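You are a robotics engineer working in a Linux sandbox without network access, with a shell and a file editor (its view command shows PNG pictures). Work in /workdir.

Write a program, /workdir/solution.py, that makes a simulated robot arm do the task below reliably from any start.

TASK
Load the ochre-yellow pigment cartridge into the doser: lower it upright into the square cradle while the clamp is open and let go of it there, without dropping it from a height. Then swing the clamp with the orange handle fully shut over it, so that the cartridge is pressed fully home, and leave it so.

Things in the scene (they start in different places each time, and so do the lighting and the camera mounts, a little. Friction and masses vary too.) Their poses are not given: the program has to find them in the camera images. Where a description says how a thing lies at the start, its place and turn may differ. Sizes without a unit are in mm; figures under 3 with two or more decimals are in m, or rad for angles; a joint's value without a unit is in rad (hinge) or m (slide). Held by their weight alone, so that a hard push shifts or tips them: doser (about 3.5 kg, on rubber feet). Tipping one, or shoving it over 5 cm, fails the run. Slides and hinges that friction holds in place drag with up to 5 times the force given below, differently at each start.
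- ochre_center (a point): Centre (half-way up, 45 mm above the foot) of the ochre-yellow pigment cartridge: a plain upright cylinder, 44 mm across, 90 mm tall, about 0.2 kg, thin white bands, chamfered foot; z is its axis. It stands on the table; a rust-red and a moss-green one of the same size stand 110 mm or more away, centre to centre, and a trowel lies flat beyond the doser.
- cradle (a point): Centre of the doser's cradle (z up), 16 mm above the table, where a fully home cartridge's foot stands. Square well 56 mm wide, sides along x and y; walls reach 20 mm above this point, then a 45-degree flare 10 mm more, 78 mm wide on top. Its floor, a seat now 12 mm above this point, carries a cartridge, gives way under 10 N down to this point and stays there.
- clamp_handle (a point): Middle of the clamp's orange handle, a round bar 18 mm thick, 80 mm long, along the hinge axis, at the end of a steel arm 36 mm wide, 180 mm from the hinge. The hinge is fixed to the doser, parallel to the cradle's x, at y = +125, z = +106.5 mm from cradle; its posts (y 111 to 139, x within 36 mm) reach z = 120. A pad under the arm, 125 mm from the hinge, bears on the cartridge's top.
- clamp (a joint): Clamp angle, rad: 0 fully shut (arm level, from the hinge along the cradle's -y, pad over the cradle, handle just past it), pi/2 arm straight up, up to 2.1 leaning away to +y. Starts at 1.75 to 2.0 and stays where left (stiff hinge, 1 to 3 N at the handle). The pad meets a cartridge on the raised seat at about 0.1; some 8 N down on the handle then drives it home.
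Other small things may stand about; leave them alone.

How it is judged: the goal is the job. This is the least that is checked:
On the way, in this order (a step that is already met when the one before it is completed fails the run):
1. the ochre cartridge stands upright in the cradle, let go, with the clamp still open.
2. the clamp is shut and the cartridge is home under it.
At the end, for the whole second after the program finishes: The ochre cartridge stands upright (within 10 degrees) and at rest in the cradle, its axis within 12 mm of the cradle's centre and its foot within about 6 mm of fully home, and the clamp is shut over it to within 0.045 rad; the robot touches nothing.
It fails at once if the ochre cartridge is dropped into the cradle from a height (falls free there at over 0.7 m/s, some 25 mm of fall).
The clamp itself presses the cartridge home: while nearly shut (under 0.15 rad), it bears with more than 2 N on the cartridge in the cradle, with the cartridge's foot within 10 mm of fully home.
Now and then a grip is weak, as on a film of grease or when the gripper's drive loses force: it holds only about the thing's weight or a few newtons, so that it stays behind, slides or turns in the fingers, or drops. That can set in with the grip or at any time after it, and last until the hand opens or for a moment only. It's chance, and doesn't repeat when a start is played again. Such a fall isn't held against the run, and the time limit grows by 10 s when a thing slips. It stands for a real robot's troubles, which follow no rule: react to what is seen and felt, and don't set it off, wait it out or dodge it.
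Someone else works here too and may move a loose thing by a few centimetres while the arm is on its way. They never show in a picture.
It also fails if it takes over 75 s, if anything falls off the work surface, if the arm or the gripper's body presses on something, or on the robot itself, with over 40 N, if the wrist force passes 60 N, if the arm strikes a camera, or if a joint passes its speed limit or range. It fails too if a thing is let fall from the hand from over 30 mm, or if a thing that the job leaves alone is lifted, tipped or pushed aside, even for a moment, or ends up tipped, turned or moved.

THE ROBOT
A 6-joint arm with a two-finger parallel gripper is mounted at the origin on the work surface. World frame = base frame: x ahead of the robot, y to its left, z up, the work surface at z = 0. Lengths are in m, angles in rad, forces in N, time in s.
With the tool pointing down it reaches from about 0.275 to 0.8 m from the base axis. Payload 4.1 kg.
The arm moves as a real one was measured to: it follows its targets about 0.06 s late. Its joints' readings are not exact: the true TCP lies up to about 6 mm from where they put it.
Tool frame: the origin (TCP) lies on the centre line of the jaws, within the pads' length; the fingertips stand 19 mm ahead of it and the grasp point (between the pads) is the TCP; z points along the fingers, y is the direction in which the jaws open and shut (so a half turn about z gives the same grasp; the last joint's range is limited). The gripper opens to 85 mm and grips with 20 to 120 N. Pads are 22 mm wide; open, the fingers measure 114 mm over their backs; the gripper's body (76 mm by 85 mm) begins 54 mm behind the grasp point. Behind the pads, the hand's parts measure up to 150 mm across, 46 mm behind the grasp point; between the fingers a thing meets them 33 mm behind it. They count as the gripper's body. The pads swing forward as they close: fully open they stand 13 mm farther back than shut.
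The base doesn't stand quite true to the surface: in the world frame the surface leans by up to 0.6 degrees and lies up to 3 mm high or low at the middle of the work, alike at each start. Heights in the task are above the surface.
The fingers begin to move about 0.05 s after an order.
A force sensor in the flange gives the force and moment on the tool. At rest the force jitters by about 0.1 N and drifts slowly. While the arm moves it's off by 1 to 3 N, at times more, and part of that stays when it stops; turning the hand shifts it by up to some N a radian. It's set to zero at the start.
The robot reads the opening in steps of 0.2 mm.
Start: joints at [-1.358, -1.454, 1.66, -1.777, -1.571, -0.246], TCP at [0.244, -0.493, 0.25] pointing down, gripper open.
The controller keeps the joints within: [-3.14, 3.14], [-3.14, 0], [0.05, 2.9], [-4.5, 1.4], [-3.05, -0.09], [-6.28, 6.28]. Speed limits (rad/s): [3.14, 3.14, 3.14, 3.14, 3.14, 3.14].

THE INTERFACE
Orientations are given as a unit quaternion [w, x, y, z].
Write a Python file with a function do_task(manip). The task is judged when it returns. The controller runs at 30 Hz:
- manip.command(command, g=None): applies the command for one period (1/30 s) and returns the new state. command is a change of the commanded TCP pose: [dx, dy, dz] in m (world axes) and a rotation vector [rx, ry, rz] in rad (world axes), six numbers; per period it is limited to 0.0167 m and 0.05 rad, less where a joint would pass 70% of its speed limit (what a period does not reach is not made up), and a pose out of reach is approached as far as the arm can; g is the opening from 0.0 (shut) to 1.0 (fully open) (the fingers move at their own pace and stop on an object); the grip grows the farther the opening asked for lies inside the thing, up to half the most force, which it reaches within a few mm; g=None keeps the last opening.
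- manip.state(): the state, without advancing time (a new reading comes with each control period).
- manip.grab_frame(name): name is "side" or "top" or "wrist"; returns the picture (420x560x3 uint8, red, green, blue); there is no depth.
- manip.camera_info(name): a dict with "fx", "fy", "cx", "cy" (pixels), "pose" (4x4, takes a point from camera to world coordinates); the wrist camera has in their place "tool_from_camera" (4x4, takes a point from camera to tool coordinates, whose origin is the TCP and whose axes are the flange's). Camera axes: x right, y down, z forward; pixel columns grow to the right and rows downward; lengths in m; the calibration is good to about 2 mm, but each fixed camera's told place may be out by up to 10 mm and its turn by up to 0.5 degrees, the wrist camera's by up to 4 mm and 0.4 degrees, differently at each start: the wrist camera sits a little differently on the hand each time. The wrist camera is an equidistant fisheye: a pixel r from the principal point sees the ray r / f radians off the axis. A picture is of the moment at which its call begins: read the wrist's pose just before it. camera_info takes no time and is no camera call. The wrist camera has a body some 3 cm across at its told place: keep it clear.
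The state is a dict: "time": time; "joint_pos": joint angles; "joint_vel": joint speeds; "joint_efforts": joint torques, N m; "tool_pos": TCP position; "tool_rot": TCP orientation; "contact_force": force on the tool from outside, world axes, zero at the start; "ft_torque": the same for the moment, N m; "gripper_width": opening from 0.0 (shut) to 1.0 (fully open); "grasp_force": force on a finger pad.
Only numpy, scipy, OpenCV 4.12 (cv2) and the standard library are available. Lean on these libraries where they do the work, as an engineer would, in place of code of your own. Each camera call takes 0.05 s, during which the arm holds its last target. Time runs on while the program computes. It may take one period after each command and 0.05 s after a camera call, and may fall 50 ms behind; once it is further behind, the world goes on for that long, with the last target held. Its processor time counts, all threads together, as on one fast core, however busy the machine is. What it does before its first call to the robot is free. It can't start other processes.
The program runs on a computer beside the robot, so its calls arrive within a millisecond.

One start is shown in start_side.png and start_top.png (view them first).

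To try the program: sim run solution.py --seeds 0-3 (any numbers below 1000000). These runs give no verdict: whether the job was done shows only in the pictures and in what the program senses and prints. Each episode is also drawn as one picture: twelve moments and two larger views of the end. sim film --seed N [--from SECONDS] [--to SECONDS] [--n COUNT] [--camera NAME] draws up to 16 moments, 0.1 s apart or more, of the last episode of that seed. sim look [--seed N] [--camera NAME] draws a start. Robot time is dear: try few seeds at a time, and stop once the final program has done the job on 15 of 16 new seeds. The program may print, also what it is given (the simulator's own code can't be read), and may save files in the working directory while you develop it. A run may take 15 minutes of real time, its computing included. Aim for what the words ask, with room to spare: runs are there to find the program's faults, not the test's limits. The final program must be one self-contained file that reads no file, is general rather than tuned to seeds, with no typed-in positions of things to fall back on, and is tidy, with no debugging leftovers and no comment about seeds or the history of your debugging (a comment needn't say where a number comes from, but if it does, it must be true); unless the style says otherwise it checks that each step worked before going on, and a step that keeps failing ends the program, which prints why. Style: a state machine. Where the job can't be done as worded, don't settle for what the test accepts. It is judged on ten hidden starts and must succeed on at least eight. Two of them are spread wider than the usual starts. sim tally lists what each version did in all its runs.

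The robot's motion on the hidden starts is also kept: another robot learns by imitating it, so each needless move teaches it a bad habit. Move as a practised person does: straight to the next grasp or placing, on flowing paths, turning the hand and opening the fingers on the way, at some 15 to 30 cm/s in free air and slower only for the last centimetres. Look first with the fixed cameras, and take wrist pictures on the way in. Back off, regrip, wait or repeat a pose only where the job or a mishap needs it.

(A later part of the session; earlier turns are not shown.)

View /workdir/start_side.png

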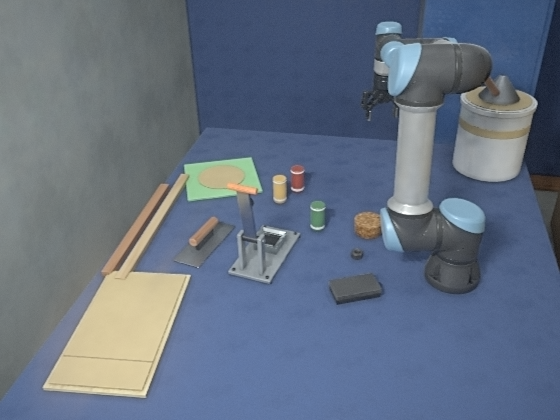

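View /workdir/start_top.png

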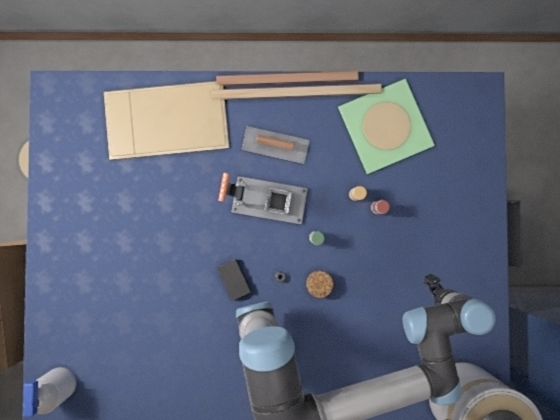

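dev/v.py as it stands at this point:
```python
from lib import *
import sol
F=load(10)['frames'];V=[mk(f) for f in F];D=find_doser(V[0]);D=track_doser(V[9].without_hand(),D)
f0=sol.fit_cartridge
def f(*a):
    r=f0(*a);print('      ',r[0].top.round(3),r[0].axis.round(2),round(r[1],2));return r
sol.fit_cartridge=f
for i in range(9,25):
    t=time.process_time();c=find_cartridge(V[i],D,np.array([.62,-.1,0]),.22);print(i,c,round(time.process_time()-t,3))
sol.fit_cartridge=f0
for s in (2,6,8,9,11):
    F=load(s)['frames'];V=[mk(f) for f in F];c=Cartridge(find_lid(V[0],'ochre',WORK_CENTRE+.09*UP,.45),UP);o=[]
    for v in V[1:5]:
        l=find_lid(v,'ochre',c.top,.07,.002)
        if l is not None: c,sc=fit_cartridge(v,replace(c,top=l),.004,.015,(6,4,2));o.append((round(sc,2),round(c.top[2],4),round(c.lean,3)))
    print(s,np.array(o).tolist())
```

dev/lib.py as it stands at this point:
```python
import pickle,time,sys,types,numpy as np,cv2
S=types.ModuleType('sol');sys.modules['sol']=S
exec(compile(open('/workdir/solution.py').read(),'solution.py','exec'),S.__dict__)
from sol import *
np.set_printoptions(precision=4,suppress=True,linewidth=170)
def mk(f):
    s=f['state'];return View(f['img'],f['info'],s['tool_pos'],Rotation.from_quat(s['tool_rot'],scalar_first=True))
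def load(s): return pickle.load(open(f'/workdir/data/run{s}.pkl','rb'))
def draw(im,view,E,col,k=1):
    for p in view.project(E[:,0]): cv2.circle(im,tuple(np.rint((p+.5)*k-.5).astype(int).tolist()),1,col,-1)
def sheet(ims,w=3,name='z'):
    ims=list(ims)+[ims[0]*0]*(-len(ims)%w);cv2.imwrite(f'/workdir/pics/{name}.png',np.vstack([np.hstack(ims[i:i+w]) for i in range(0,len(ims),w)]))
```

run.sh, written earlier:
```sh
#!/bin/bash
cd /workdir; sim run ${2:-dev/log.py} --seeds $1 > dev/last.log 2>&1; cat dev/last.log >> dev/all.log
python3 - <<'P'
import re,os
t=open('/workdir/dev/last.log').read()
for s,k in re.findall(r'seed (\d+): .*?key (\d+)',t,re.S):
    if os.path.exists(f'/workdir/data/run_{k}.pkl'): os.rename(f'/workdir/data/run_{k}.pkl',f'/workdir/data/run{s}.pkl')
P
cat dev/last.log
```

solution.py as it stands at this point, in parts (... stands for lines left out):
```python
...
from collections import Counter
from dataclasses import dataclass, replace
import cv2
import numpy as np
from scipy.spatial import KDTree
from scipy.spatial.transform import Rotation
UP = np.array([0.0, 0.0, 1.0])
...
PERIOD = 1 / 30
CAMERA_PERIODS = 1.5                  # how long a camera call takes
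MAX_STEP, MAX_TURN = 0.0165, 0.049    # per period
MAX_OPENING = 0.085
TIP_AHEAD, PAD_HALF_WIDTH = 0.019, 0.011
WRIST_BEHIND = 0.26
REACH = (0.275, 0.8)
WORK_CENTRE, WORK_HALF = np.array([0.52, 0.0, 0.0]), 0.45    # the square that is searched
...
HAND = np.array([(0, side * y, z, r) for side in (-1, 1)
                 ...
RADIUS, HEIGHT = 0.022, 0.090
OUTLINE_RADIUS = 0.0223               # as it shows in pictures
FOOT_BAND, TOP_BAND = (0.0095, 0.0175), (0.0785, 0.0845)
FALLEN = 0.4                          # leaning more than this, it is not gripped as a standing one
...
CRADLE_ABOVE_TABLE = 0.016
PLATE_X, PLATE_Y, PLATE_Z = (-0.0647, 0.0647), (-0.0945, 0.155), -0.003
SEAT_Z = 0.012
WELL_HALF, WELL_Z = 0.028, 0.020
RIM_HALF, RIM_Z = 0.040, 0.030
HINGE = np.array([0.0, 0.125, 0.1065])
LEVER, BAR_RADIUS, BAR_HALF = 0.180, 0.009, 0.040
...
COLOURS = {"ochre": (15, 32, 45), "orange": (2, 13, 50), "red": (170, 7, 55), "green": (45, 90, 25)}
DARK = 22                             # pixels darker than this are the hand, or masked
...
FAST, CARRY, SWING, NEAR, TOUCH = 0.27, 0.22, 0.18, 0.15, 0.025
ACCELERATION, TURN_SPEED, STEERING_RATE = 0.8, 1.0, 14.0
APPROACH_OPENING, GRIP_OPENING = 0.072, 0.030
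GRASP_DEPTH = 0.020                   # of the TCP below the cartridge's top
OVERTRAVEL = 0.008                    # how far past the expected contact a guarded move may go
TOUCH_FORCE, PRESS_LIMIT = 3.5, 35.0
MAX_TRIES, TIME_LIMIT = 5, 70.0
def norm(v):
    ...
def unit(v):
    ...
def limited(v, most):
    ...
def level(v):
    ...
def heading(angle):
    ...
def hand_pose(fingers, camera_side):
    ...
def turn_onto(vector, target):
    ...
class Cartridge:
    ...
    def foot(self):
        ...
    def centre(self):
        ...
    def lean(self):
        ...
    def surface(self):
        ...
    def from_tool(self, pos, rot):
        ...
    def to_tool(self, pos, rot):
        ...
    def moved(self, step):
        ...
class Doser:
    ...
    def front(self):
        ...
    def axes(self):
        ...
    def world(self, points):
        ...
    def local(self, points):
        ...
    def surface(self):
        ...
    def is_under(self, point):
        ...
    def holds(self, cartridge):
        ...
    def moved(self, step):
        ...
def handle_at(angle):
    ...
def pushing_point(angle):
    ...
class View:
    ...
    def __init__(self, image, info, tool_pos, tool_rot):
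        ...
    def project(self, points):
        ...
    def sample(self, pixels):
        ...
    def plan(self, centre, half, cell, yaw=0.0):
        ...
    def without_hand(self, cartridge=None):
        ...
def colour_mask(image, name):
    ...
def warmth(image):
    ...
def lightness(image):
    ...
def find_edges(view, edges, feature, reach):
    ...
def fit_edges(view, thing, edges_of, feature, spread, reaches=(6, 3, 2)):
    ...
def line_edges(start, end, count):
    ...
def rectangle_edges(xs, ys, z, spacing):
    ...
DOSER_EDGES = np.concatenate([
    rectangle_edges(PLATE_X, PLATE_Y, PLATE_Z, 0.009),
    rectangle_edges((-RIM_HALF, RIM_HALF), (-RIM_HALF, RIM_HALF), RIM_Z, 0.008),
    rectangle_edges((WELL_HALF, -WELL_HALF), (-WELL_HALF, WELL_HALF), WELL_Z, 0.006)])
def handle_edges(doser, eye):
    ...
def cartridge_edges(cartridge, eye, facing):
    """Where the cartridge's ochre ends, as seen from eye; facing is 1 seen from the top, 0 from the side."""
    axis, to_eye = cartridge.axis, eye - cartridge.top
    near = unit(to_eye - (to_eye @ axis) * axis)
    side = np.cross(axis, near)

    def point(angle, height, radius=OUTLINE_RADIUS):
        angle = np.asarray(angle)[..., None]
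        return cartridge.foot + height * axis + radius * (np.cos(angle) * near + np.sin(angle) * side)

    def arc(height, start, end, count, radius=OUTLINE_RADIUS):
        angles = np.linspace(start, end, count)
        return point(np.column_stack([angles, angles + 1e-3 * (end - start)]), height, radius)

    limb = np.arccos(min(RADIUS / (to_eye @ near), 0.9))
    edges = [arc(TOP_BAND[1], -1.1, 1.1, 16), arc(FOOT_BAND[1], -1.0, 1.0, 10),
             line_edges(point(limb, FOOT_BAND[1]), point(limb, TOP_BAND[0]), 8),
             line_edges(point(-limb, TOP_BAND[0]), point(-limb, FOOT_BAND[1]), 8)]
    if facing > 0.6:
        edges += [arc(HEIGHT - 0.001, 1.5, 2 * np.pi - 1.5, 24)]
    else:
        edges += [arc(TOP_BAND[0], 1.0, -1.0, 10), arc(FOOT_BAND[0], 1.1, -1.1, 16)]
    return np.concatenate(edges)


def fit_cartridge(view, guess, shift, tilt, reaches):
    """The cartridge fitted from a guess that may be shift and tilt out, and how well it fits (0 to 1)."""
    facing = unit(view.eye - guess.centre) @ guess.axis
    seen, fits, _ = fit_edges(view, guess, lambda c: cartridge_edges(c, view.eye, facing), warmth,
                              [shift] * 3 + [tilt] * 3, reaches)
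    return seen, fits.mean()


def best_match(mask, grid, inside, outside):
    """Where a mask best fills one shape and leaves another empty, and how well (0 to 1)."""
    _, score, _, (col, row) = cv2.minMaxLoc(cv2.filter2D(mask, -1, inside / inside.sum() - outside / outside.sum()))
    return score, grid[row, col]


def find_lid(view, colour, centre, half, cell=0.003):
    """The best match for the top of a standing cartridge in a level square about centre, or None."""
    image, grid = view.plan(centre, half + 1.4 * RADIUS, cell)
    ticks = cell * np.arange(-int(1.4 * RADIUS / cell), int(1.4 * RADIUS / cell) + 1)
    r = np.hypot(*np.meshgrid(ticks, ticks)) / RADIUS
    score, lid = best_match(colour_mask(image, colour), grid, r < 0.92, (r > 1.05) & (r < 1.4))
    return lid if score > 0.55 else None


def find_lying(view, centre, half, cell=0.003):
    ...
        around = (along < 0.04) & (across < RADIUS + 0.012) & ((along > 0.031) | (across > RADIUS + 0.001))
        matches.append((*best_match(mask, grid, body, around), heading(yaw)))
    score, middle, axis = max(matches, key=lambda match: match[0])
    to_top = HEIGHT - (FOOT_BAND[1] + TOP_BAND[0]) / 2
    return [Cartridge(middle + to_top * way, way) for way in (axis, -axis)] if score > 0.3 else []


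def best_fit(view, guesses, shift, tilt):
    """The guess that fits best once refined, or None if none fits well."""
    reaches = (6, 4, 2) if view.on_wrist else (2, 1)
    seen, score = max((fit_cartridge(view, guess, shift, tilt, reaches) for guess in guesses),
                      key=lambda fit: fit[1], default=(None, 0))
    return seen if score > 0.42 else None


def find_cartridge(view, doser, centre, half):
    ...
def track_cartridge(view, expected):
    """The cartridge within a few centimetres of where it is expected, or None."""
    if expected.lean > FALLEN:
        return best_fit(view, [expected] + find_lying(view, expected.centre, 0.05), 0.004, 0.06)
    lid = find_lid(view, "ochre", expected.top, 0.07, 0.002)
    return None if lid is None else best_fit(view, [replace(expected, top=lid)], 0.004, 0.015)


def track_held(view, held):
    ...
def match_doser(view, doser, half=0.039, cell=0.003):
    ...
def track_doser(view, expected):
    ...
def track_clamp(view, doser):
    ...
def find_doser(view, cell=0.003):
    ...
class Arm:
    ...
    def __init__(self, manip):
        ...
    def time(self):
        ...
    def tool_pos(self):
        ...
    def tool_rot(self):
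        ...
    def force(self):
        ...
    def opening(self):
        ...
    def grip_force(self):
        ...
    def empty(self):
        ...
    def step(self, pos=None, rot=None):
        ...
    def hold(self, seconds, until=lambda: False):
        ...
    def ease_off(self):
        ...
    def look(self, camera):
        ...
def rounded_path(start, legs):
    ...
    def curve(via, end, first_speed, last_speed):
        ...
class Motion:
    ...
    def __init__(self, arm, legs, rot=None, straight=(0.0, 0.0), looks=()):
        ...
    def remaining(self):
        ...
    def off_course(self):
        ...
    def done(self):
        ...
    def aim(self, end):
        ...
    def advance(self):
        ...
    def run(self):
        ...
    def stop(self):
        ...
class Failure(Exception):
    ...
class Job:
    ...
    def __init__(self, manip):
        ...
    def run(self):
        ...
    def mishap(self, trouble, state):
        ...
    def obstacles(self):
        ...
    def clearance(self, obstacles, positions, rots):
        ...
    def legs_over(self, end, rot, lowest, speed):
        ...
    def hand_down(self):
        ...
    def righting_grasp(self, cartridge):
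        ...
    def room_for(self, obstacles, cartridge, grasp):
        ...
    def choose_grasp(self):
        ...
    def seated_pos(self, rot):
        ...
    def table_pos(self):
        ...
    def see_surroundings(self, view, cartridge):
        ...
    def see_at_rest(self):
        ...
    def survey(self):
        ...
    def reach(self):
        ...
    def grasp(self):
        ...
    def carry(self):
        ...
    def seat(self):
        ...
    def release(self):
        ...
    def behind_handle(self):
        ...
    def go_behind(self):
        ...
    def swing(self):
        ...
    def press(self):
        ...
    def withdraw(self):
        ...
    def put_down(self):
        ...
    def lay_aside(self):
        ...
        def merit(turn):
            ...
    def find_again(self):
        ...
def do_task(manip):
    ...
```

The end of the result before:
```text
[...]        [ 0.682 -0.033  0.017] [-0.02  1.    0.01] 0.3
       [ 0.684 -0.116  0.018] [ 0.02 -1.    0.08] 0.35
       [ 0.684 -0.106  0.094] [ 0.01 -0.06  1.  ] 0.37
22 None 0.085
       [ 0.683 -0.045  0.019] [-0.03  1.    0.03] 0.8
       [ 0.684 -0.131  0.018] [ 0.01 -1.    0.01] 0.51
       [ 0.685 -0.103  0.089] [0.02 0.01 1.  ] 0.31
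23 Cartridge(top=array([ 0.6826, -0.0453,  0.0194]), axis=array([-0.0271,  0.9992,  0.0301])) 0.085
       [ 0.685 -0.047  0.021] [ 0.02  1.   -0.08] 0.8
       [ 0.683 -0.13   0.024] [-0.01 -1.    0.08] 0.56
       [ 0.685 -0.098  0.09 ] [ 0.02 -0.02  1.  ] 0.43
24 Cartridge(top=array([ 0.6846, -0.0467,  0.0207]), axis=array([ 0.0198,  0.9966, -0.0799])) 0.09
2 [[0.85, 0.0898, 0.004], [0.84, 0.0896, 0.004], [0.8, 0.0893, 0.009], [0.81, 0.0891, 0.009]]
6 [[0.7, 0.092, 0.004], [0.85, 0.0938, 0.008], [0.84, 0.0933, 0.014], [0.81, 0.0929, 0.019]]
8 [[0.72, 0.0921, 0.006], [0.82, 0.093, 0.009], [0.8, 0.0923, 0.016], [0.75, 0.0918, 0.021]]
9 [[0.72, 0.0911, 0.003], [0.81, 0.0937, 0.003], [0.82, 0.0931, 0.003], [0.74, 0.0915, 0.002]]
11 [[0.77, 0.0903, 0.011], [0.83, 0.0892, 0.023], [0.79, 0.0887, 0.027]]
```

```bash
cd /workdir; cat > dev/ed.py <<'E'
s=open('/workdir/solution.py').read()
def rep(a,b):
    global s
    assert s.count(a)==1,(s.count(a),a);s=s.replace(a,b)
def between(a,b,new):
    global s
    i=s.index(a);j=s.index(b,i);s=s[:i]+new+s[j:]
def save(): open('/workdir/solution.py','w').write(s)
E
python3 - <<'E'
exec(open('/workdir/dev/ed.py').read())
between("def best_match(","def best_fit",'''def shape_match(mask, inside, outside):
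    """How well (up to 1) the mask, about each cell, fills one shape and leaves another empty."""
    return cv2.filter2D(mask, -1, inside / inside.sum() - outside / outside.sum())


def find_lid(view, colour, centre, half, cell=0.003):
    """The best match for the top of a standing cartridge in a level square about centre, or None."""
    image, grid = view.plan(centre, half + 1.4 * RADIUS, cell)
    ticks = cell * np.arange(-int(1.4 * RADIUS / cell), int(1.4 * RADIUS / cell) + 1)
    r = np.hypot(*np.meshgrid(ticks, ticks)) / RADIUS
    _, score, _, (col, row) = cv2.minMaxLoc(shape_match(colour_mask(image, colour), r < 0.92, (r > 1.05) & (r < 1.4)))
    return grid[row, col] if score > 0.55 else None


def match_bands(view, centre, axis):
    """How well a lying cartridge's bands match near centre, and the cartridge slid along its axis to fit them."""
    heights = np.arange(0, HEIGHT, 0.001)
    white = np.any([(low < heights) & (heights < high) for low, high in (FOOT_BAND, TOP_BAND)], axis=0)
    to_eye = view.eye - centre
    along = 0.001 * np.arange(-25, len(heights) + 25)
    line = centre + RADIUS * unit(to_eye - (to_eye @ axis) * axis) + np.outer(along - HEIGHT / 2, axis)
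    match = np.correlate(warmth(view.sample(view.project(line[None])))[0], ~white / np.sum(~white) - white / np.sum(white))
    return match.max(), Cartridge(centre + (along[match.argmax()] + HEIGHT / 2) * axis, axis)


def find_lying(view, centre, half, cell=0.003):
    """Guesses, either way round, for a cartridge with its axis in a level square about centre."""
    image, grid = view.plan(centre, half + HEIGHT / 2, cell)
    mask = colour_mask(image, "ochre")
    offsets = np.stack(np.meshgrid(*[cell * np.arange(-18, 19)] * 2), axis=-1)
    yaws = np.linspace(0, np.pi, 18, endpoint=False)
    scores = []
    for yaw in yaws:
        along, across = abs(offsets @ heading(yaw)[:2]), abs(offsets @ heading(yaw + np.pi / 2)[:2])
        scores.append(shape_match(mask, (along < 0.04) & (across < RADIUS - 0.002),
                                  (along < 0.04) & (across > RADIUS + 0.002) & (across < RADIUS + 0.012)))
    best = np.max(scores, axis=0)
    peaks = np.argwhere((best > 0.35) & (best == cv2.dilate(best, np.ones((11, 11)))))
    pairs = [[match_bands(view, grid[row, col], way * heading(yaws[np.argmax([s[row, col] for s in scores])]))
              for way in (1, -1)] for row, col in peaks]
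    return [guess for _, guess in max(pairs, key=lambda pair: pair[0][0] + pair[1][0], default=[])]


''')
rep("score > 0.42","score > 0.5")
rep("return None if lid is None else best_fit(view, [replace(expected, top=lid)], 0.004, 0.015)",
"axis = UP if expected.lean < 0.1 else expected.axis\n    return None if lid is None else best_fit(view, [Cartridge(lid, axis)], 0.004, 0.02)")
save()
E
cd dev; cat >> v.py <<'E'
sol.fit_cartridge=f
for s in (2,6,8,9,10):
    F=load(s)['frames'];V=[mk(f) for f in F];v=V[-4];D=track_doser(v.without_hand(),find_doser(V[0]));track_cartridge(v,Cartridge(D.world([0,0,.102]),UP))
F=load(10)['frames'];V=[mk(f) for f in F];h=Cartridge(np.array([0.684, -0.13 , 0.021]),np.array([0,-1.,0])).to_tool(V[24].tool_pos,V[24].tool_rot)
E
python3 v.py
```

```text
       [ 0.6   -0.038  0.021] [ 0.03  1.   -0.  ] 0.88
       [ 0.598 -0.123  0.021] [-0.01 -1.   -0.02] 0.66
       [ 0.565 -0.099  0.09 ] [ 0.14 -0.12  0.98] 0.27
9 Cartridge(top=array([ 0.6   , -0.0378,  0.0214]), axis=array([ 0.026 ,  0.9997, -0.0025])) 0.086
       [ 0.634 -0.039  0.022] [ 0.04  1.   -0.01] 0.92
       [ 0.632 -0.124  0.022] [-0.02 -1.   -0.01] 0.71
       [0.662 0.076 0.089] [-0.03 -0.02  1.  ] 0.21
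10 Cartridge(top=array([ 0.6345, -0.0392,  0.022 ]), axis=array([ 0.0352,  0.9993, -0.0125])) 0.086
       [ 0.663 -0.038  0.02 ] [0.02 1.   0.01] 0.85
       [ 0.661 -0.124  0.02 ] [-0.01 -1.   -0.01] 0.64
       [0.662 0.076 0.089] [-0.03 -0.02  1.  ] 0.21
11 Cartridge(top=array([ 0.6626, -0.0385,  0.0205]), axis=array([0.0216, 0.9997, 0.01  ])) 0.081
       [ 0.687 -0.039  0.02 ] [0.02 1.   0.01] 0.8
       [ 0.686 -0.124  0.018] [-0.   -1.   -0.03] 0.6
       [0.662 0.076 0.089] [-0.03 -0.02  1.  ] 0.22
12 Cartridge(top=array([ 0.6871, -0.0388,  0.0205]), axis=array([0.0214, 0.9997, 0.0145])) 0.088
       [ 0.689 -0.04   0.022] [-0.01  1.   -0.01] 0.85
       [ 0.69  -0.125  0.021] [ 0.03 -1.   -0.01] 0.66
       [0.662 0.076 0.089] [-0.03 -0.02  1.  ] 0.21
13 Cartridge(top=array([ 0.6886, -0.0402,  0.0216]), axis=array([-0.0064,  1.    , -0.0051])) 0.089
       [ 0.69  -0.04   0.022] [-0.01  1.   -0.  ] 0.82
       [ 0.691 -0.125  0.021] [ 0.03 -1.   -0.01] 0.62
       [0.66  0.075 0.09 ] [-0.01 -0.02  1.  ] 0.22
14 Cartridge(top=array([ 0.6897, -0.0399,  0.0216]), axis=array([-0.0094,  1.    , -0.0014])) 0.091
       [ 0.684 -0.047  0.024] [ 0.    1.   -0.05] 0.24
       [ 0.684 -0.132  0.025] [-0.01 -1.    0.01] 0.18
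       [ 0.642 -0.108  0.09 ] [-0.07  0.1   0.99] 0.09
15 None 0.089
       [ 0.683 -0.044  0.019] [-0.03  1.    0.02] 0.84
       [ 0.685 -0.131  0.02 ] [ 0.03 -1.   -0.01] 0.64
       [ 0.663 -0.111  0.093] [-0.08  0.05  1.  ] 0.27
16 Cartridge(top=array([ 0.6831, -0.0441,  0.0186]), axis=array([-0.0283,  0.9994,  0.0176])) 0.09
       [ 0.683 -0.044  0.019] [-0.03  1.    0.03] 0.83
       [ 0.685 -0.131  0.019] [ 0.03 -1.   -0.01] 0.61
       [ 0.68  -0.111  0.096] [-0.06  0.1   0.99] 0.36
17 Cartridge(top=array([ 0.6828, -0.044 ,  0.0186]), axis=array([-0.0299,  0.9992,  0.0253])) 0.086
       [ 0.683 -0.044  0.019] [-0.03  1.    0.03] 0.83
       [ 0.685 -0.131  0.019] [ 0.03 -1.   -0.01] 0.61
       [ 0.675 -0.111  0.099] [-0.02  0.05  1.  ] 0.32
18 Cartridge(top=array([ 0.6829, -0.0441,  0.0186]), axis=array([-0.0301,  0.9991,  0.0303])) 0.091
       [ 0.683 -0.044  0.019] [-0.03  1.    0.03] 0.84
       [ 0.685 -0.131  0.019] [ 0.03 -1.   -0.01] 0.61
       [ 0.675 -0.111  0.098] [-0.04  0.04  1.  ] 0.33
19 Cartridge(top=array([ 0.6829, -0.044 ,  0.0186]), axis=array([-0.0295,  0.9991,  0.0317])) 0.083
       [ 0.683 -0.044  0.019] [-0.03  1.    0.03] 0.84
       [ 0.685 -0.131  0.019] [ 0.03 -1.   -0.01] 0.63
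       [ 0.675 -0.111  0.099] [-0.    0.05  1.  ] 0.3
20 Cartridge(top=array([ 0.6829, -0.044 ,  0.0186]), axis=array([-0.0304,  0.999 ,  0.0314])) 0.083
       [ 0.683 -0.044  0.019] [-0.03  1.    0.02] 0.83
       [ 0.685 -0.131  0.02 ] [ 0.03 -1.   -0.01] 0.62
       [ 0.684 -0.111  0.093] [-0.01  0.12  0.99] 0.34
21 Cartridge(top=array([ 0.6826, -0.0444,  0.0187]), axis=array([-0.0295,  0.9993,  0.0241])) 0.079
       [ 0.682 -0.045  0.019] [-0.03  1.    0.03] 0.81
       [ 0.685 -0.132  0.02 ] [ 0.03 -1.   -0.01] 0.62
       [ 0.684 -0.106  0.094] [ 0.01 -0.06  1.  ] 0.37
22 Cartridge(top=array([ 0.6823, -0.0453,  0.0192]), axis=array([-0.0296,  0.9992,  0.0251])) 0.084
       [ 0.683 -0.045  0.019] [-0.03  1.    0.02] 0.81
       [ 0.685 -0.132  0.02 ] [ 0.03 -1.   -0.  ] 0.62
       [ 0.685 -0.103  0.089] [0.02 0.01 1.  ] 0.31
23 Cartridge(top=array([ 0.6826, -0.0455,  0.0194]), axis=array([-0.0272,  0.9994,  0.0231])) 0.087
       [ 0.685 -0.047  0.021] [ 0.02  1.   -0.08] 0.8
       [ 0.683 -0.132  0.025] [-0.02 -1.    0.05] 0.59
       [ 0.685 -0.098  0.09 ] [ 0.02 -0.02  1.  ] 0.43
24 Cartridge(top=array([ 0.6847, -0.0467,  0.0207]), axis=array([ 0.0209,  0.9965, -0.0811])) 0.084
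2 [[0.85, 0.0898, 0.004], [0.84, 0.0896, 0.004], [0.8, 0.0893, 0.009], [0.81, 0.0891, 0.009]]
6 [[0.7, 0.092, 0.004], [0.85, 0.0938, 0.008], [0.84, 0.0933, 0.014], [0.81, 0.0929, 0.019]]
8 [[0.72, 0.0921, 0.006], [0.82, 0.093, 0.009], [0.8, 0.0923, 0.016], [0.75, 0.0918, 0.021]]
9 [[0.72, 0.0911, 0.003], [0.81, 0.0937, 0.003], [0.82, 0.0931, 0.003], [0.74, 0.0915, 0.002]]
11 [[0.77, 0.0903, 0.011], [0.83, 0.0892, 0.023], [0.79, 0.0887, 0.027]]
       [0.513 0.103 0.118] [-0. -0.  1.] 0.53
       [0.475 0.11  0.122] [-0. -0.  1.] 0.61
       [0.503 0.02  0.118] [0. 0. 1.] 0.52
       [ 0.434 -0.022  0.118] [0. 0. 1.] 0.39
Traceback (most recent call last):
  File "/workdir/dev/v.py", line 19, in <module>
    F=load(s)['frames'];V=[mk(f) for f in F];v=V[-4];D=track_doser(v.without_hand(),find_doser(V[0]));track_cartridge(v,Cartridge(D.world([0,0,.102]),UP))
                                                                                                                                  ^^^^^^^
AttributeError: 'NoneType' object has no attribute 'world'
```

```bash
cd /workdir; python3 - <<'E'
exec(open('/workdir/dev/ed.py').read())
rep('''    limb = np.arccos(''','''    if facing > 0.965:
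        return arc(HEIGHT - 0.001, 0, 2 * np.pi, 36)
    limb = np.arccos(''')
save()
E
F='grep -v -e track_held -e track_doser -e track_cartridge -e key -e drawn'
echo "drop 0.8 0.35 47" > dev/fault.txt; dev/run.sh 10-11 dev/fault.py | $F
echo "topple 0 0 47 0 0 0" > dev/fault.txt; dev/run.sh 12-13 dev/fault.py | $F
echo "topple 0 0 47 2.0 0 0" > dev/fault.txt; dev/run.sh 14-15 dev/fault.py | $F
```

```text
seed 10: ran (14.27 s, 0.2 s of it while the program computed)
  peaks (forces smoothed over 0.04 s; joint_speed as a share of its limit): {'wrist_N': 27.29, 'joint_speed': 0.35}
  printed:
     0.00 survey 
         track_clamp D[ 0.4526 -0.0554  0.016 ] y-0.215 c1.814
     0.00 reach 
     2.75 grasp 
     3.02 carry 
    3.6 s: the cartridge is slipping; next: put_down.
     3.63 put_down 
     3.72 find_again 
         find_cartridge C[ 0.6194 -0.2266  0.0889] [0.01 0.03 1.  ]
         find_cartridge C[ 0.6194 -0.2267  0.089 ] [0.01 0.02 1.  ]
     4.23 reach 
     5.02 grasp 
     5.28 carry 
     6.93 seat 
     7.43 release dz [ 0.0001 -0.0001 -0.0002] F [-0.3 -0.2  8. ]
     7.57 go_behind 
         track_clamp D[ 0.4566 -0.0534  0.0119] y-0.192 c1.831
         track_clamp D[ 0.4564 -0.0533  0.0119] y-0.191 c1.826
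     9.58 swing 
     11.58 press 
     12.38 withdraw dz -0.0018 felt True give [-0.0001 -0.0006  0.0001]
         track_clamp D[ 0.4552 -0.0554  0.0111] y-0.193 c0.043
    Done: the cartridge is home and the clamp is shut.
seed 11: ran (15.87 s, 0.36 s of it while the program computed)
  peaks (forces smoothed over 0.04 s; joint_speed as a share of its limit): {'wrist_N': 35.15, 'joint_speed': 0.39}
  printed:
     0.00 survey 
         track_clamp D[ 0.4417 -0.0247  0.016 ] y-0.283 c1.894
     0.00 reach 
     2.62 grasp 
     2.89 carry 
    4.4 s: the cartridge dropped out of the fingers; next: find_again.
     4.39 find_again 
         find_cartridge C[ 0.5054 -0.198   0.0914] [-0.02 -0.05  1.  ]
         find_cartridge C[ 0.5035 -0.1956  0.0918] [-0.03 -0.04  1.  ]
         find_cartridge C[ 0.5009 -0.1905  0.0914] [-0.05 -0.01  1.  ]
         find_cartridge C[ 0.5014 -0.1921  0.0918] [-0.05 -0.01  1.  ]
     5.34 reach 
     6.78 grasp 
     7.04 carry 
     8.41 seat 
     8.81 release dz [-0.0001  0.      0.0023] F [-0.9 -0.6  8.5]
     8.94 go_behind 
         track_clamp D[ 0.452  -0.0149  0.0137] y-0.267 c1.930
         track_clamp D[ 0.4523 -0.0151  0.0136] y-0.269 c1.919
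     10.99 swing 
     13.09 press 
     13.99 withdraw dz -0.0027 felt True give [-0.0005 -0.0019  0.0004]
         track_clamp D[ 0.4515 -0.0178  0.0127] y-0.266 c0.040
    Done: the cartridge is home and the clamp is shut.
2 run
seed 12: ran (19.05 s, 0.17 s of it while the program computed)
  peaks (forces smoothed over 0.04 s; joint_speed as a share of its limit): {'wrist_N': 22.72, 'joint_speed': 0.42}
  printed:
     0.00 survey 
         track_clamp D[0.5457 0.1206 0.016 ] y-0.198 c1.981
     0.00 reach 
     2.54 grasp 
     5.74 find_again 
         find_cartridge C[ 0.5377 -0.1563  0.0252] [ 0.19  0.98 -0.01]
         find_cartridge C[ 0.5389 -0.1563  0.025 ] [ 0.19  0.98 -0.  ]
     5.97 reach 
     8.52 grasp 
     8.78 carry 
     11.48 seat 
     11.88 release dz [0.0001 0.0002 0.0027] F [-1.   0.3  7.6]
     12.02 go_behind 
         track_clamp D[0.5422 0.1163 0.0153] y-0.181 c2.002
         track_clamp D[0.5411 0.1166 0.0153] y-0.176 c1.991
     14.17 swing 
     16.33 press 
     17.17 withdraw dz -0.0020 felt True give [0. 0. 0.]
         track_clamp D[0.5405 0.1143 0.0167] y-0.179 c0.048
    Done: the cartridge is home and the clamp is shut.
seed 13: ran (25.67 s, 0.42 s of it while the program computed)
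  peaks (forces smoothed over 0.04 s; joint_speed as a share of its limit): {'wrist_N': 26.88, 'joint_speed': 0.66}; upsets: ['ochre was moved 32 mm at 1.1 s']
  printed:
     0.00 survey 
         track_clamp D[0.5504 0.1261 0.016 ] y-0.145 c1.999
     0.00 reach 
     2.46 grasp 
     5.66 find_again 
         find_cartridge C[ 0.5154 -0.2339  0.0233] [ 0.08  1.   -0.  ]
         find_cartridge C[ 0.5152 -0.2338  0.0232] [ 0.08  1.   -0.  ]
     5.92 reach 
     8.12 grasp 
     8.39 lay_aside 
     10.16 put_down 
     10.94 find_again 
         find_cartridge C[ 0.505  -0.2427  0.0225] [-0.82  0.58  0.03]
         find_cartridge C[ 0.5052 -0.243   0.0227] [-0.82  0.58  0.02]
     11.39 reach 
     14.72 grasp 
     14.99 carry 
     18.09 seat 
     18.43 release dz [ 0.0037 -0.0025  0.0034] F [-4.9  0.9  8.4]
     18.56 go_behind 
         track_clamp D[0.5355 0.1237 0.0157] y-0.125 c2.001
         track_clamp D[0.5352 0.1236 0.0156] y-0.128 c1.995
     20.74 swing 
     22.91 press 
     23.74 withdraw dz -0.0018 felt True give [ 0.      0.0001 -0.    ]
         track_clamp D[0.5355 0.1209 0.0164] y-0.121 c0.034
    Done: the cartridge is home and the clamp is shut.
2 run
seed 14: ran (30.61 s, 0.44 s of it while the program computed)
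  peaks (forces smoothed over 0.04 s; joint_speed as a share of its limit): {'wrist_N': 24.92, 'joint_speed': 0.64}
  printed:
     0.00 survey 
         track_clamp D[0.636  0.0873 0.016 ] y0.221 c1.889
     0.00 reach 
     2.76 grasp 
     8.49 find_again 
         find_cartridge C[ 0.4328 -0.1405  0.0234] [-0.78 -0.63  0.  ]
         find_cartridge C[ 0.4329 -0.1406  0.0235] [-0.78 -0.63  0.  ]
     8.74 reach 
     11.37 grasp 
     11.63 lay_aside 
     13.87 put_down 
     14.65 find_again 
         find_cartridge C[ 0.4574 -0.0698  0.0222] [-0.63  0.78 -0.  ]
         find_cartridge C[ 0.457  -0.0702  0.022 ] [-0.63  0.78 -0.  ]
     15.07 reach 
     20.30 grasp 
     20.57 carry 
     23.20 seat 
     23.50 release dz [-0.0001  0.      0.0052] F [-1.5 -3.1 11.4]
     23.63 go_behind 
         track_clamp D[0.6372 0.0849 0.0168] y0.232 c1.886
         track_clamp D[0.6369 0.0852 0.0169] y0.232 c1.880
     25.78 swing 
     27.78 press 
     28.65 withdraw dz -0.0031 felt True give [ 0.0006 -0.0024  0.0005]
         track_clamp D[0.6362 0.0824 0.0158] y0.234 c0.039
    Done: the cartridge is home and the clamp is shut.
seed 15: ran (33.77 s, 1.09 s of it while the program computed)
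  peaks (forces smoothed over 0.04 s; joint_speed as a share of its limit): {'wrist_N': 37.03, 'joint_speed': 0.62}
  printed:
     0.00 survey 
         track_clamp D[0.4532 0.1086 0.016 ] y-0.274 c1.867
     0.00 reach 
     2.70 grasp 
     8.43 find_again 
         find_cartridge C[ 0.5625 -0.2607  0.024 ] [-0.99 -0.12 -0.  ]
         find_cartridge C[ 0.5626 -0.2611  0.0238] [-0.99 -0.12 -0.  ]
     8.68 reach 
     11.38 grasp 
     11.64 lay_aside 
     12.78 put_down 
     13.56 find_again 
         find_cartridge C[ 0.5743 -0.2405  0.0224] [-0.92  0.39 -0.01]
         find_cartridge C[ 0.5746 -0.2407  0.0218] [-0.92  0.39 -0.02]
     13.97 reach 
     19.16 grasp 
     19.43 lay_aside 
     20.29 put_down 
     21.04 find_again 
         find_cartridge C[ 0.5743 -0.2344  0.0233] [-0.92  0.38  0.04]
         find_cartridge C[ 0.5757 -0.2351  0.024 ] [-0.92  0.39  0.02]
     21.49 reach 
     24.31 grasp 
     24.57 carry 
     27.77 seat 
     28.57 release dz [-0.1992 -0.1477 -0.0075] F [15.4  7.8 12. ]
     28.71 go_behind 
    29.6 s: the cartridge does not stand in the cradle; next: find_again.
     29.56 find_again 
         find_cartridge None
         find_cartridge C[ 0.2104 -0.1192  0.09  ] [ 0.   -0.01  1.  ]
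         find_cartridge C[ 0.2494 -0.0845  0.0206] [ 0.76  0.65 -0.01]
         find_cartridge C[ 0.1853 -0.1411  0.0209] [-0.74 -0.67 -0.01]
         find_cartridge C[ 0.2489 -0.0853  0.0211] [ 0.76  0.65 -0.01]
         find_cartridge C[ 0.1853 -0.1399  0.0198] [-0.76 -0.65 -0.01]
         find_cartridge C[ 0.1853 -0.141   0.0207] [-0.75 -0.67 -0.02]
    Gave up: the cartridge does not stand in the cradle, and it is out of reach.
2 run
```

View /workdir/pics/film_36_15.png

```bash
cd /workdir; ls pics | tail -8; sed -n '/^seed 15: /,$p' dev/last.log | sed -n '/21.49 reach/,/29.56/p'; cd dev; python3 - <<'E'
from lib import *
for s,a,b in((15,21,29),(13,11,19)):
  d=load(s)
  for x in d['states'][::12]:
    if a<x['time']<b: print(round(x['time'],1),x['tool_pos'].round(3),x['joint_pos'].round(2),x['joint_vel'].round(1),x['contact_force'].round(0))
E
```

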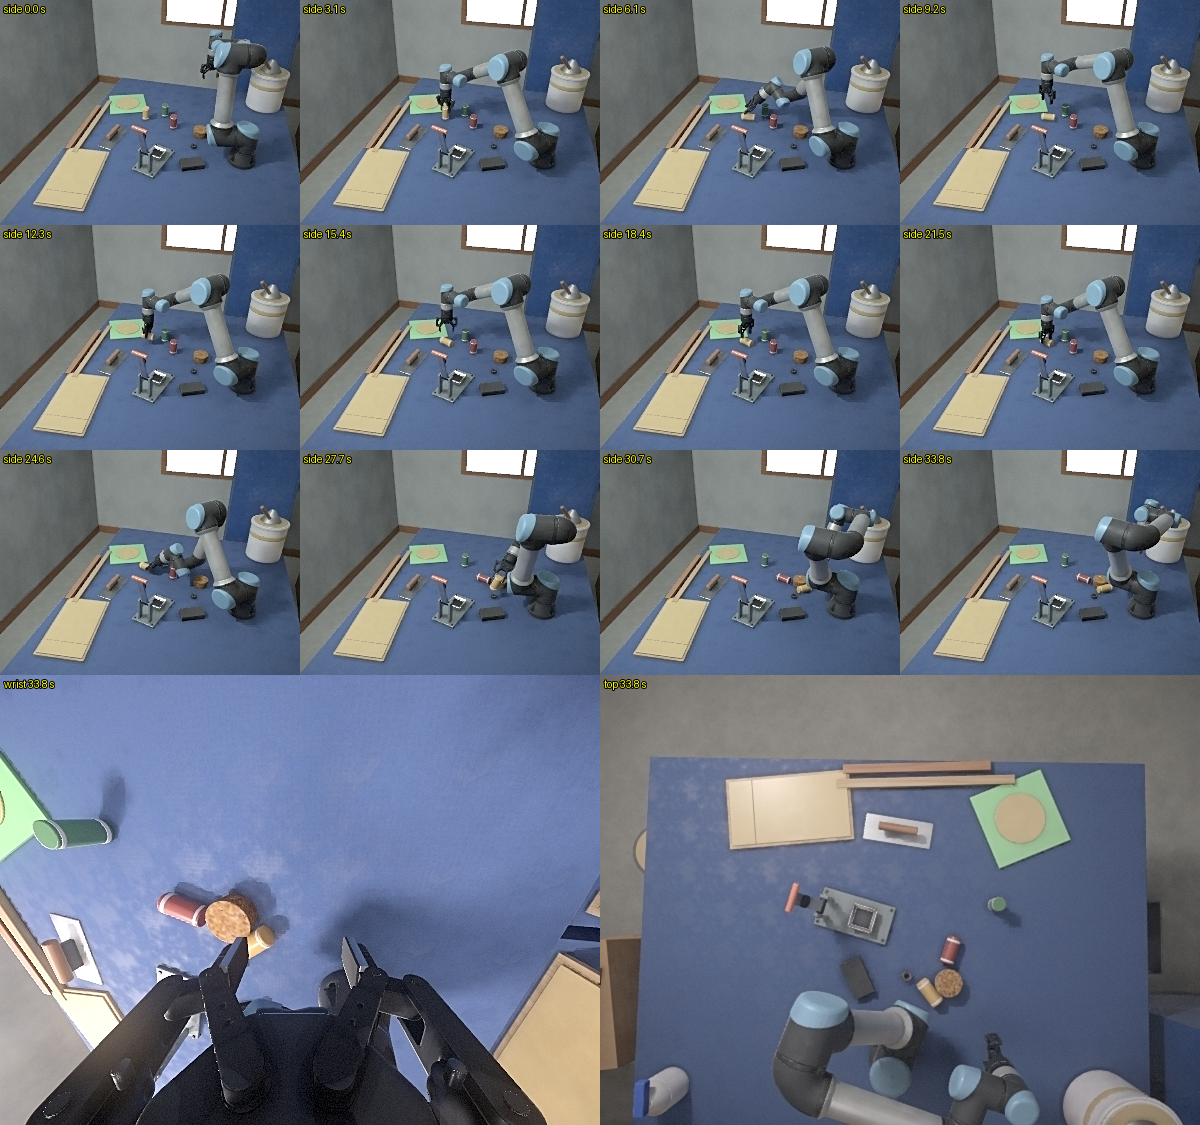

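```text
film_34_12.png
film_34_13.png
film_36_14.png
film_36_15.png
look_1.png
look_2.png
z.png
z2.png
     21.49 reach 
         track_cartridge C[ 0.5748 -0.2338  0.0243] [-0.92  0.38  0.02]
         track_cartridge C[ 0.5717 -0.2327  0.0235] [-0.92  0.39  0.  ]
         track_cartridge C[ 0.5736 -0.2335  0.0226] [-0.92  0.39  0.02]
         track_cartridge C[ 0.5743 -0.2338  0.022 ] [-0.92  0.39  0.02]
     24.31 grasp 
     24.57 carry 
         track_held C[-0.0171 -0.0036 -0.0093] [-0.7  -0.02 -0.71]
         track_held C[-0.0174 -0.0037 -0.0086] [-0.71 -0.02 -0.71]
         track_held C[-0.0179 -0.0038 -0.0078] [-0.71 -0.02 -0.7 ]
         track_held C[-0.018  -0.0037 -0.0076] [-0.71 -0.02 -0.7 ]
         track_held C[-0.0175 -0.0034 -0.0088] [-0.71 -0.02 -0.7 ]
         track_held C[-0.0175 -0.0033 -0.0087] [-0.71 -0.01 -0.7 ]
         track_held C[-0.0175 -0.0029 -0.0088] [-0.71 -0.02 -0.7 ]
         track_held C[-0.0176 -0.0028 -0.0087] [-0.71 -0.02 -0.7 ]
     27.77 seat 
     28.57 release dz [-0.1992 -0.1477 -0.0075] F [15.4  7.8 12. ]
     28.71 go_behind 
         track_cartridge None
    29.6 s: the cartridge does not stand in the cradle; next: find_again.
     29.56 find_again 
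21.5 [ 0.616 -0.255  0.032] [-0.59 -0.98  1.61 -2.2  -1.57  6.09] [ 0.  0. -0.  0. -0. -0.] [-2. -0.  0.]
22.0 [ 0.614 -0.254  0.072] [-0.6  -1.04  1.58 -2.11 -1.57  6.09] [-0.  -0.3 -0.1  0.4  0.  -0. ] [-1. -0.  1.]
22.4 [ 0.589 -0.242  0.112] [-0.64 -1.25  1.96 -2.64 -1.48  6.06] [-0.1 -0.3  0.9 -1.6  0.3 -0. ] [-0. -1.  0.]
22.9 [ 0.548 -0.223  0.111] [-0.71 -1.26  2.33 -3.38 -1.35  6.05] [-0.1 -0.   0.3 -0.4  0.1 -0. ] [ 1. -1.  0.]
23.3 [ 0.551 -0.224  0.073] [-0.71 -1.14  2.33 -3.51 -1.35  6.06] [ 0.1  0.3 -0.2 -0.1 -0.   0. ] [-2.  1. -2.]
23.8 [ 0.571 -0.232  0.052] [-0.69 -1.06  2.27 -3.54 -1.36  6.07] [ 0.   0.2 -0.2 -0.1 -0.   0. ] [-2.  0. -0.]
24.2 [ 0.587 -0.239  0.034] [-0.68 -0.99  2.22 -3.56 -1.37  6.08] [ 0.   0.2 -0.1 -0.  -0.   0. ] [-1. -0. -1.]
24.6 [ 0.593 -0.242  0.028] [-0.68 -0.96  2.2  -3.57 -1.37  6.08] [-0. -0. -0. -0.  0.  0.] [-5.  2.  8.]
25.0 [ 0.592 -0.241  0.086] [-0.68 -1.12  2.21 -3.41 -1.37  6.08] [ 0.  -0.6 -0.   0.6 -0.   0. ] [ 0. -0. -3.]
25.5 [ 0.565 -0.187  0.147] [-0.61 -1.39  2.22 -3.03 -1.43  6.27] [-0.3 -0.5  0.   1.4  0.3  0. ] [ 2.  7. -3.]
26.0 [ 0.487 -0.2    0.148] [-0.8  -1.56  2.21 -2.5  -1.26  6.27] [-0.5 -0.3 -0.1  1.4  0.4  0. ] [ 2.  3. -2.]
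26.4 [ 0.423 -0.199  0.148] [-0.98 -1.62  2.17 -2.06 -1.15  6.27] [-0.4 -0.1 -0.1  0.9  0.2 -0. ] [ 3. -2.  6.]
26.8 [ 0.356 -0.178  0.147] [-1.16 -1.65  2.17 -1.67 -1.08  6.27] [-0.4 -0.1  0.1  0.8  0.1 -0. ] [ 1. -0. -1.]
27.3 [ 0.287 -0.124  0.147] [-1.37 -1.73  2.29 -1.34 -1.07  6.27] [-0.4 -0.4  0.5  0.5 -0.1 -0. ] [-0. -2. -0.]
27.8 [ 0.253 -0.044  0.124] [-1.45 -1.95  2.5  -1.29 -1.12  6.24] [-0.   0.1  0.3 -0.4 -0.  -0. ] [-0.  0. -1.]
28.2 [ 0.253 -0.043  0.101] [-1.45 -1.9   2.55 -1.38 -1.12  6.24] [-0.   0.1  0.  -0.1 -0.   0. ] [ 0. -1. -1.]
28.6 [ 0.251 -0.044  0.092] [-1.46 -1.88  2.56 -1.42 -1.12  6.24] [-0.6  0.  -0.   0.2 -0.4 -0.5] [15.  8. 11.]
29.0 [ 0.239 -0.053  0.111] [-1.51 -1.92  2.52 -1.32 -1.16  6.2 ] [ 0.  -0.4 -0.3  0.7 -0.  -0. ] [ 0. -1. -0.]
11.3 [ 0.544 -0.267  0.031] [-0.68 -1.1   1.81 -2.28 -1.57 -0.07] [-0.  0.  0. -0. -0. -0.] [ 0. -1.  0.]
11.9 [ 0.544 -0.267  0.064] [-0.68 -1.15  1.78 -2.2  -1.57 -0.07] [ 0.  -0.3 -0.2  0.5  0.  -0. ] [ 1. -1. -2.]
12.3 [ 0.515 -0.248  0.128] [-0.69 -1.39  2.04 -2.49 -1.55 -0.08] [-0.1 -0.5  1.1 -1.6  0.1 -0. ] [-1. -1. -0.]
12.7 [ 0.464 -0.214  0.125] [-0.74 -1.49  2.48 -3.24 -1.5  -0.09] [-0.1  0.1  0.7 -1.4  0.1 -0. ] [-3.  1. -2.]
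13.2 [ 0.47  -0.219  0.096] [-0.74 -1.34  2.51 -3.49 -1.49 -0.09] [ 0.   0.3 -0.1 -0.2 -0.   0. ] [-1. -0. -2.]
13.6 [ 0.484 -0.228  0.078] [-0.73 -1.25  2.47 -3.54 -1.49 -0.08] [ 0.   0.3 -0.1 -0.1 -0.   0. ] [-2.  0. -1.]
14.0 [ 0.499 -0.239  0.06 ] [-0.73 -1.16  2.43 -3.58 -1.5  -0.08] [ 0.   0.2 -0.1 -0.1 -0.   0. ] [-2.  0. -1.]
14.5 [ 0.515 -0.25   0.041] [-0.72 -1.08  2.38 -3.62 -1.5  -0.08] [ 0.   0.2 -0.1 -0.1 -0.   0. ] [-1. -0. -2.]
14.9 [ 0.523 -0.256  0.03 ] [-0.72 -1.03  2.35 -3.63 -1.5  -0.07] [ 0. -0.  0. -0. -0. -0.] [-2. -0. -2.]
15.3 [ 0.523 -0.256  0.058] [-0.72 -1.12  2.35 -3.54 -1.5  -0.07] [-0.  -0.5 -0.   0.6 -0.  -0. ] [ -2.  -0. -12.]
15.8 [ 0.513 -0.226  0.139] [-0.68 -1.41  2.35 -3.22 -1.53 -0.01] [ 0.3 -0.6  0.1  1.  -0.2  0.6] [-1. -0. -3.]
16.2 [ 0.483 -0.149  0.144] [-0.6  -1.6   2.28 -2.66 -1.51  0.32] [ 0.  -0.2 -0.3  1.2  0.2  0.6] [-1. -0. -3.]
16.7 [ 0.463 -0.094  0.144] [-0.61 -1.62  2.17 -2.21 -1.36  0.56] [-0.1  0.  -0.2  0.8  0.4  0.5] [-0.  0. -2.]
17.1 [ 0.467 -0.037  0.144] [-0.62 -1.55  2.08 -1.92 -1.14  0.76] [ 0.   0.3 -0.2  0.5  0.5  0.4] [-1. -1. -2.]
17.6 [0.507 0.035 0.144] [-0.56 -1.41  2.01 -1.79 -0.87  0.99] [ 0.3  0.3 -0.1 -0.1  0.5  0.5] [ 1. -3. -2.]
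18.1 [0.54  0.112 0.124] [-0.4  -1.32  2.02 -1.99 -0.79  1.2 ] [ 0.1  0.3  0.1 -0.5  0.   0.2] [ 2. -1. -1.]
18.5 [0.542 0.113 0.099] [-0.4  -1.28  2.04 -2.06 -0.79  1.21] [-0.   0.1 -0.2  0.1 -0.  -0. ] [ 1. -1.  0.]
18.9 [0.544 0.112 0.125] [-0.4  -1.32  2.01 -1.99 -0.79  1.21] [-0.  -0.3 -0.2  0.6  0.  -0. ] [ 1. -2. -2.]
```

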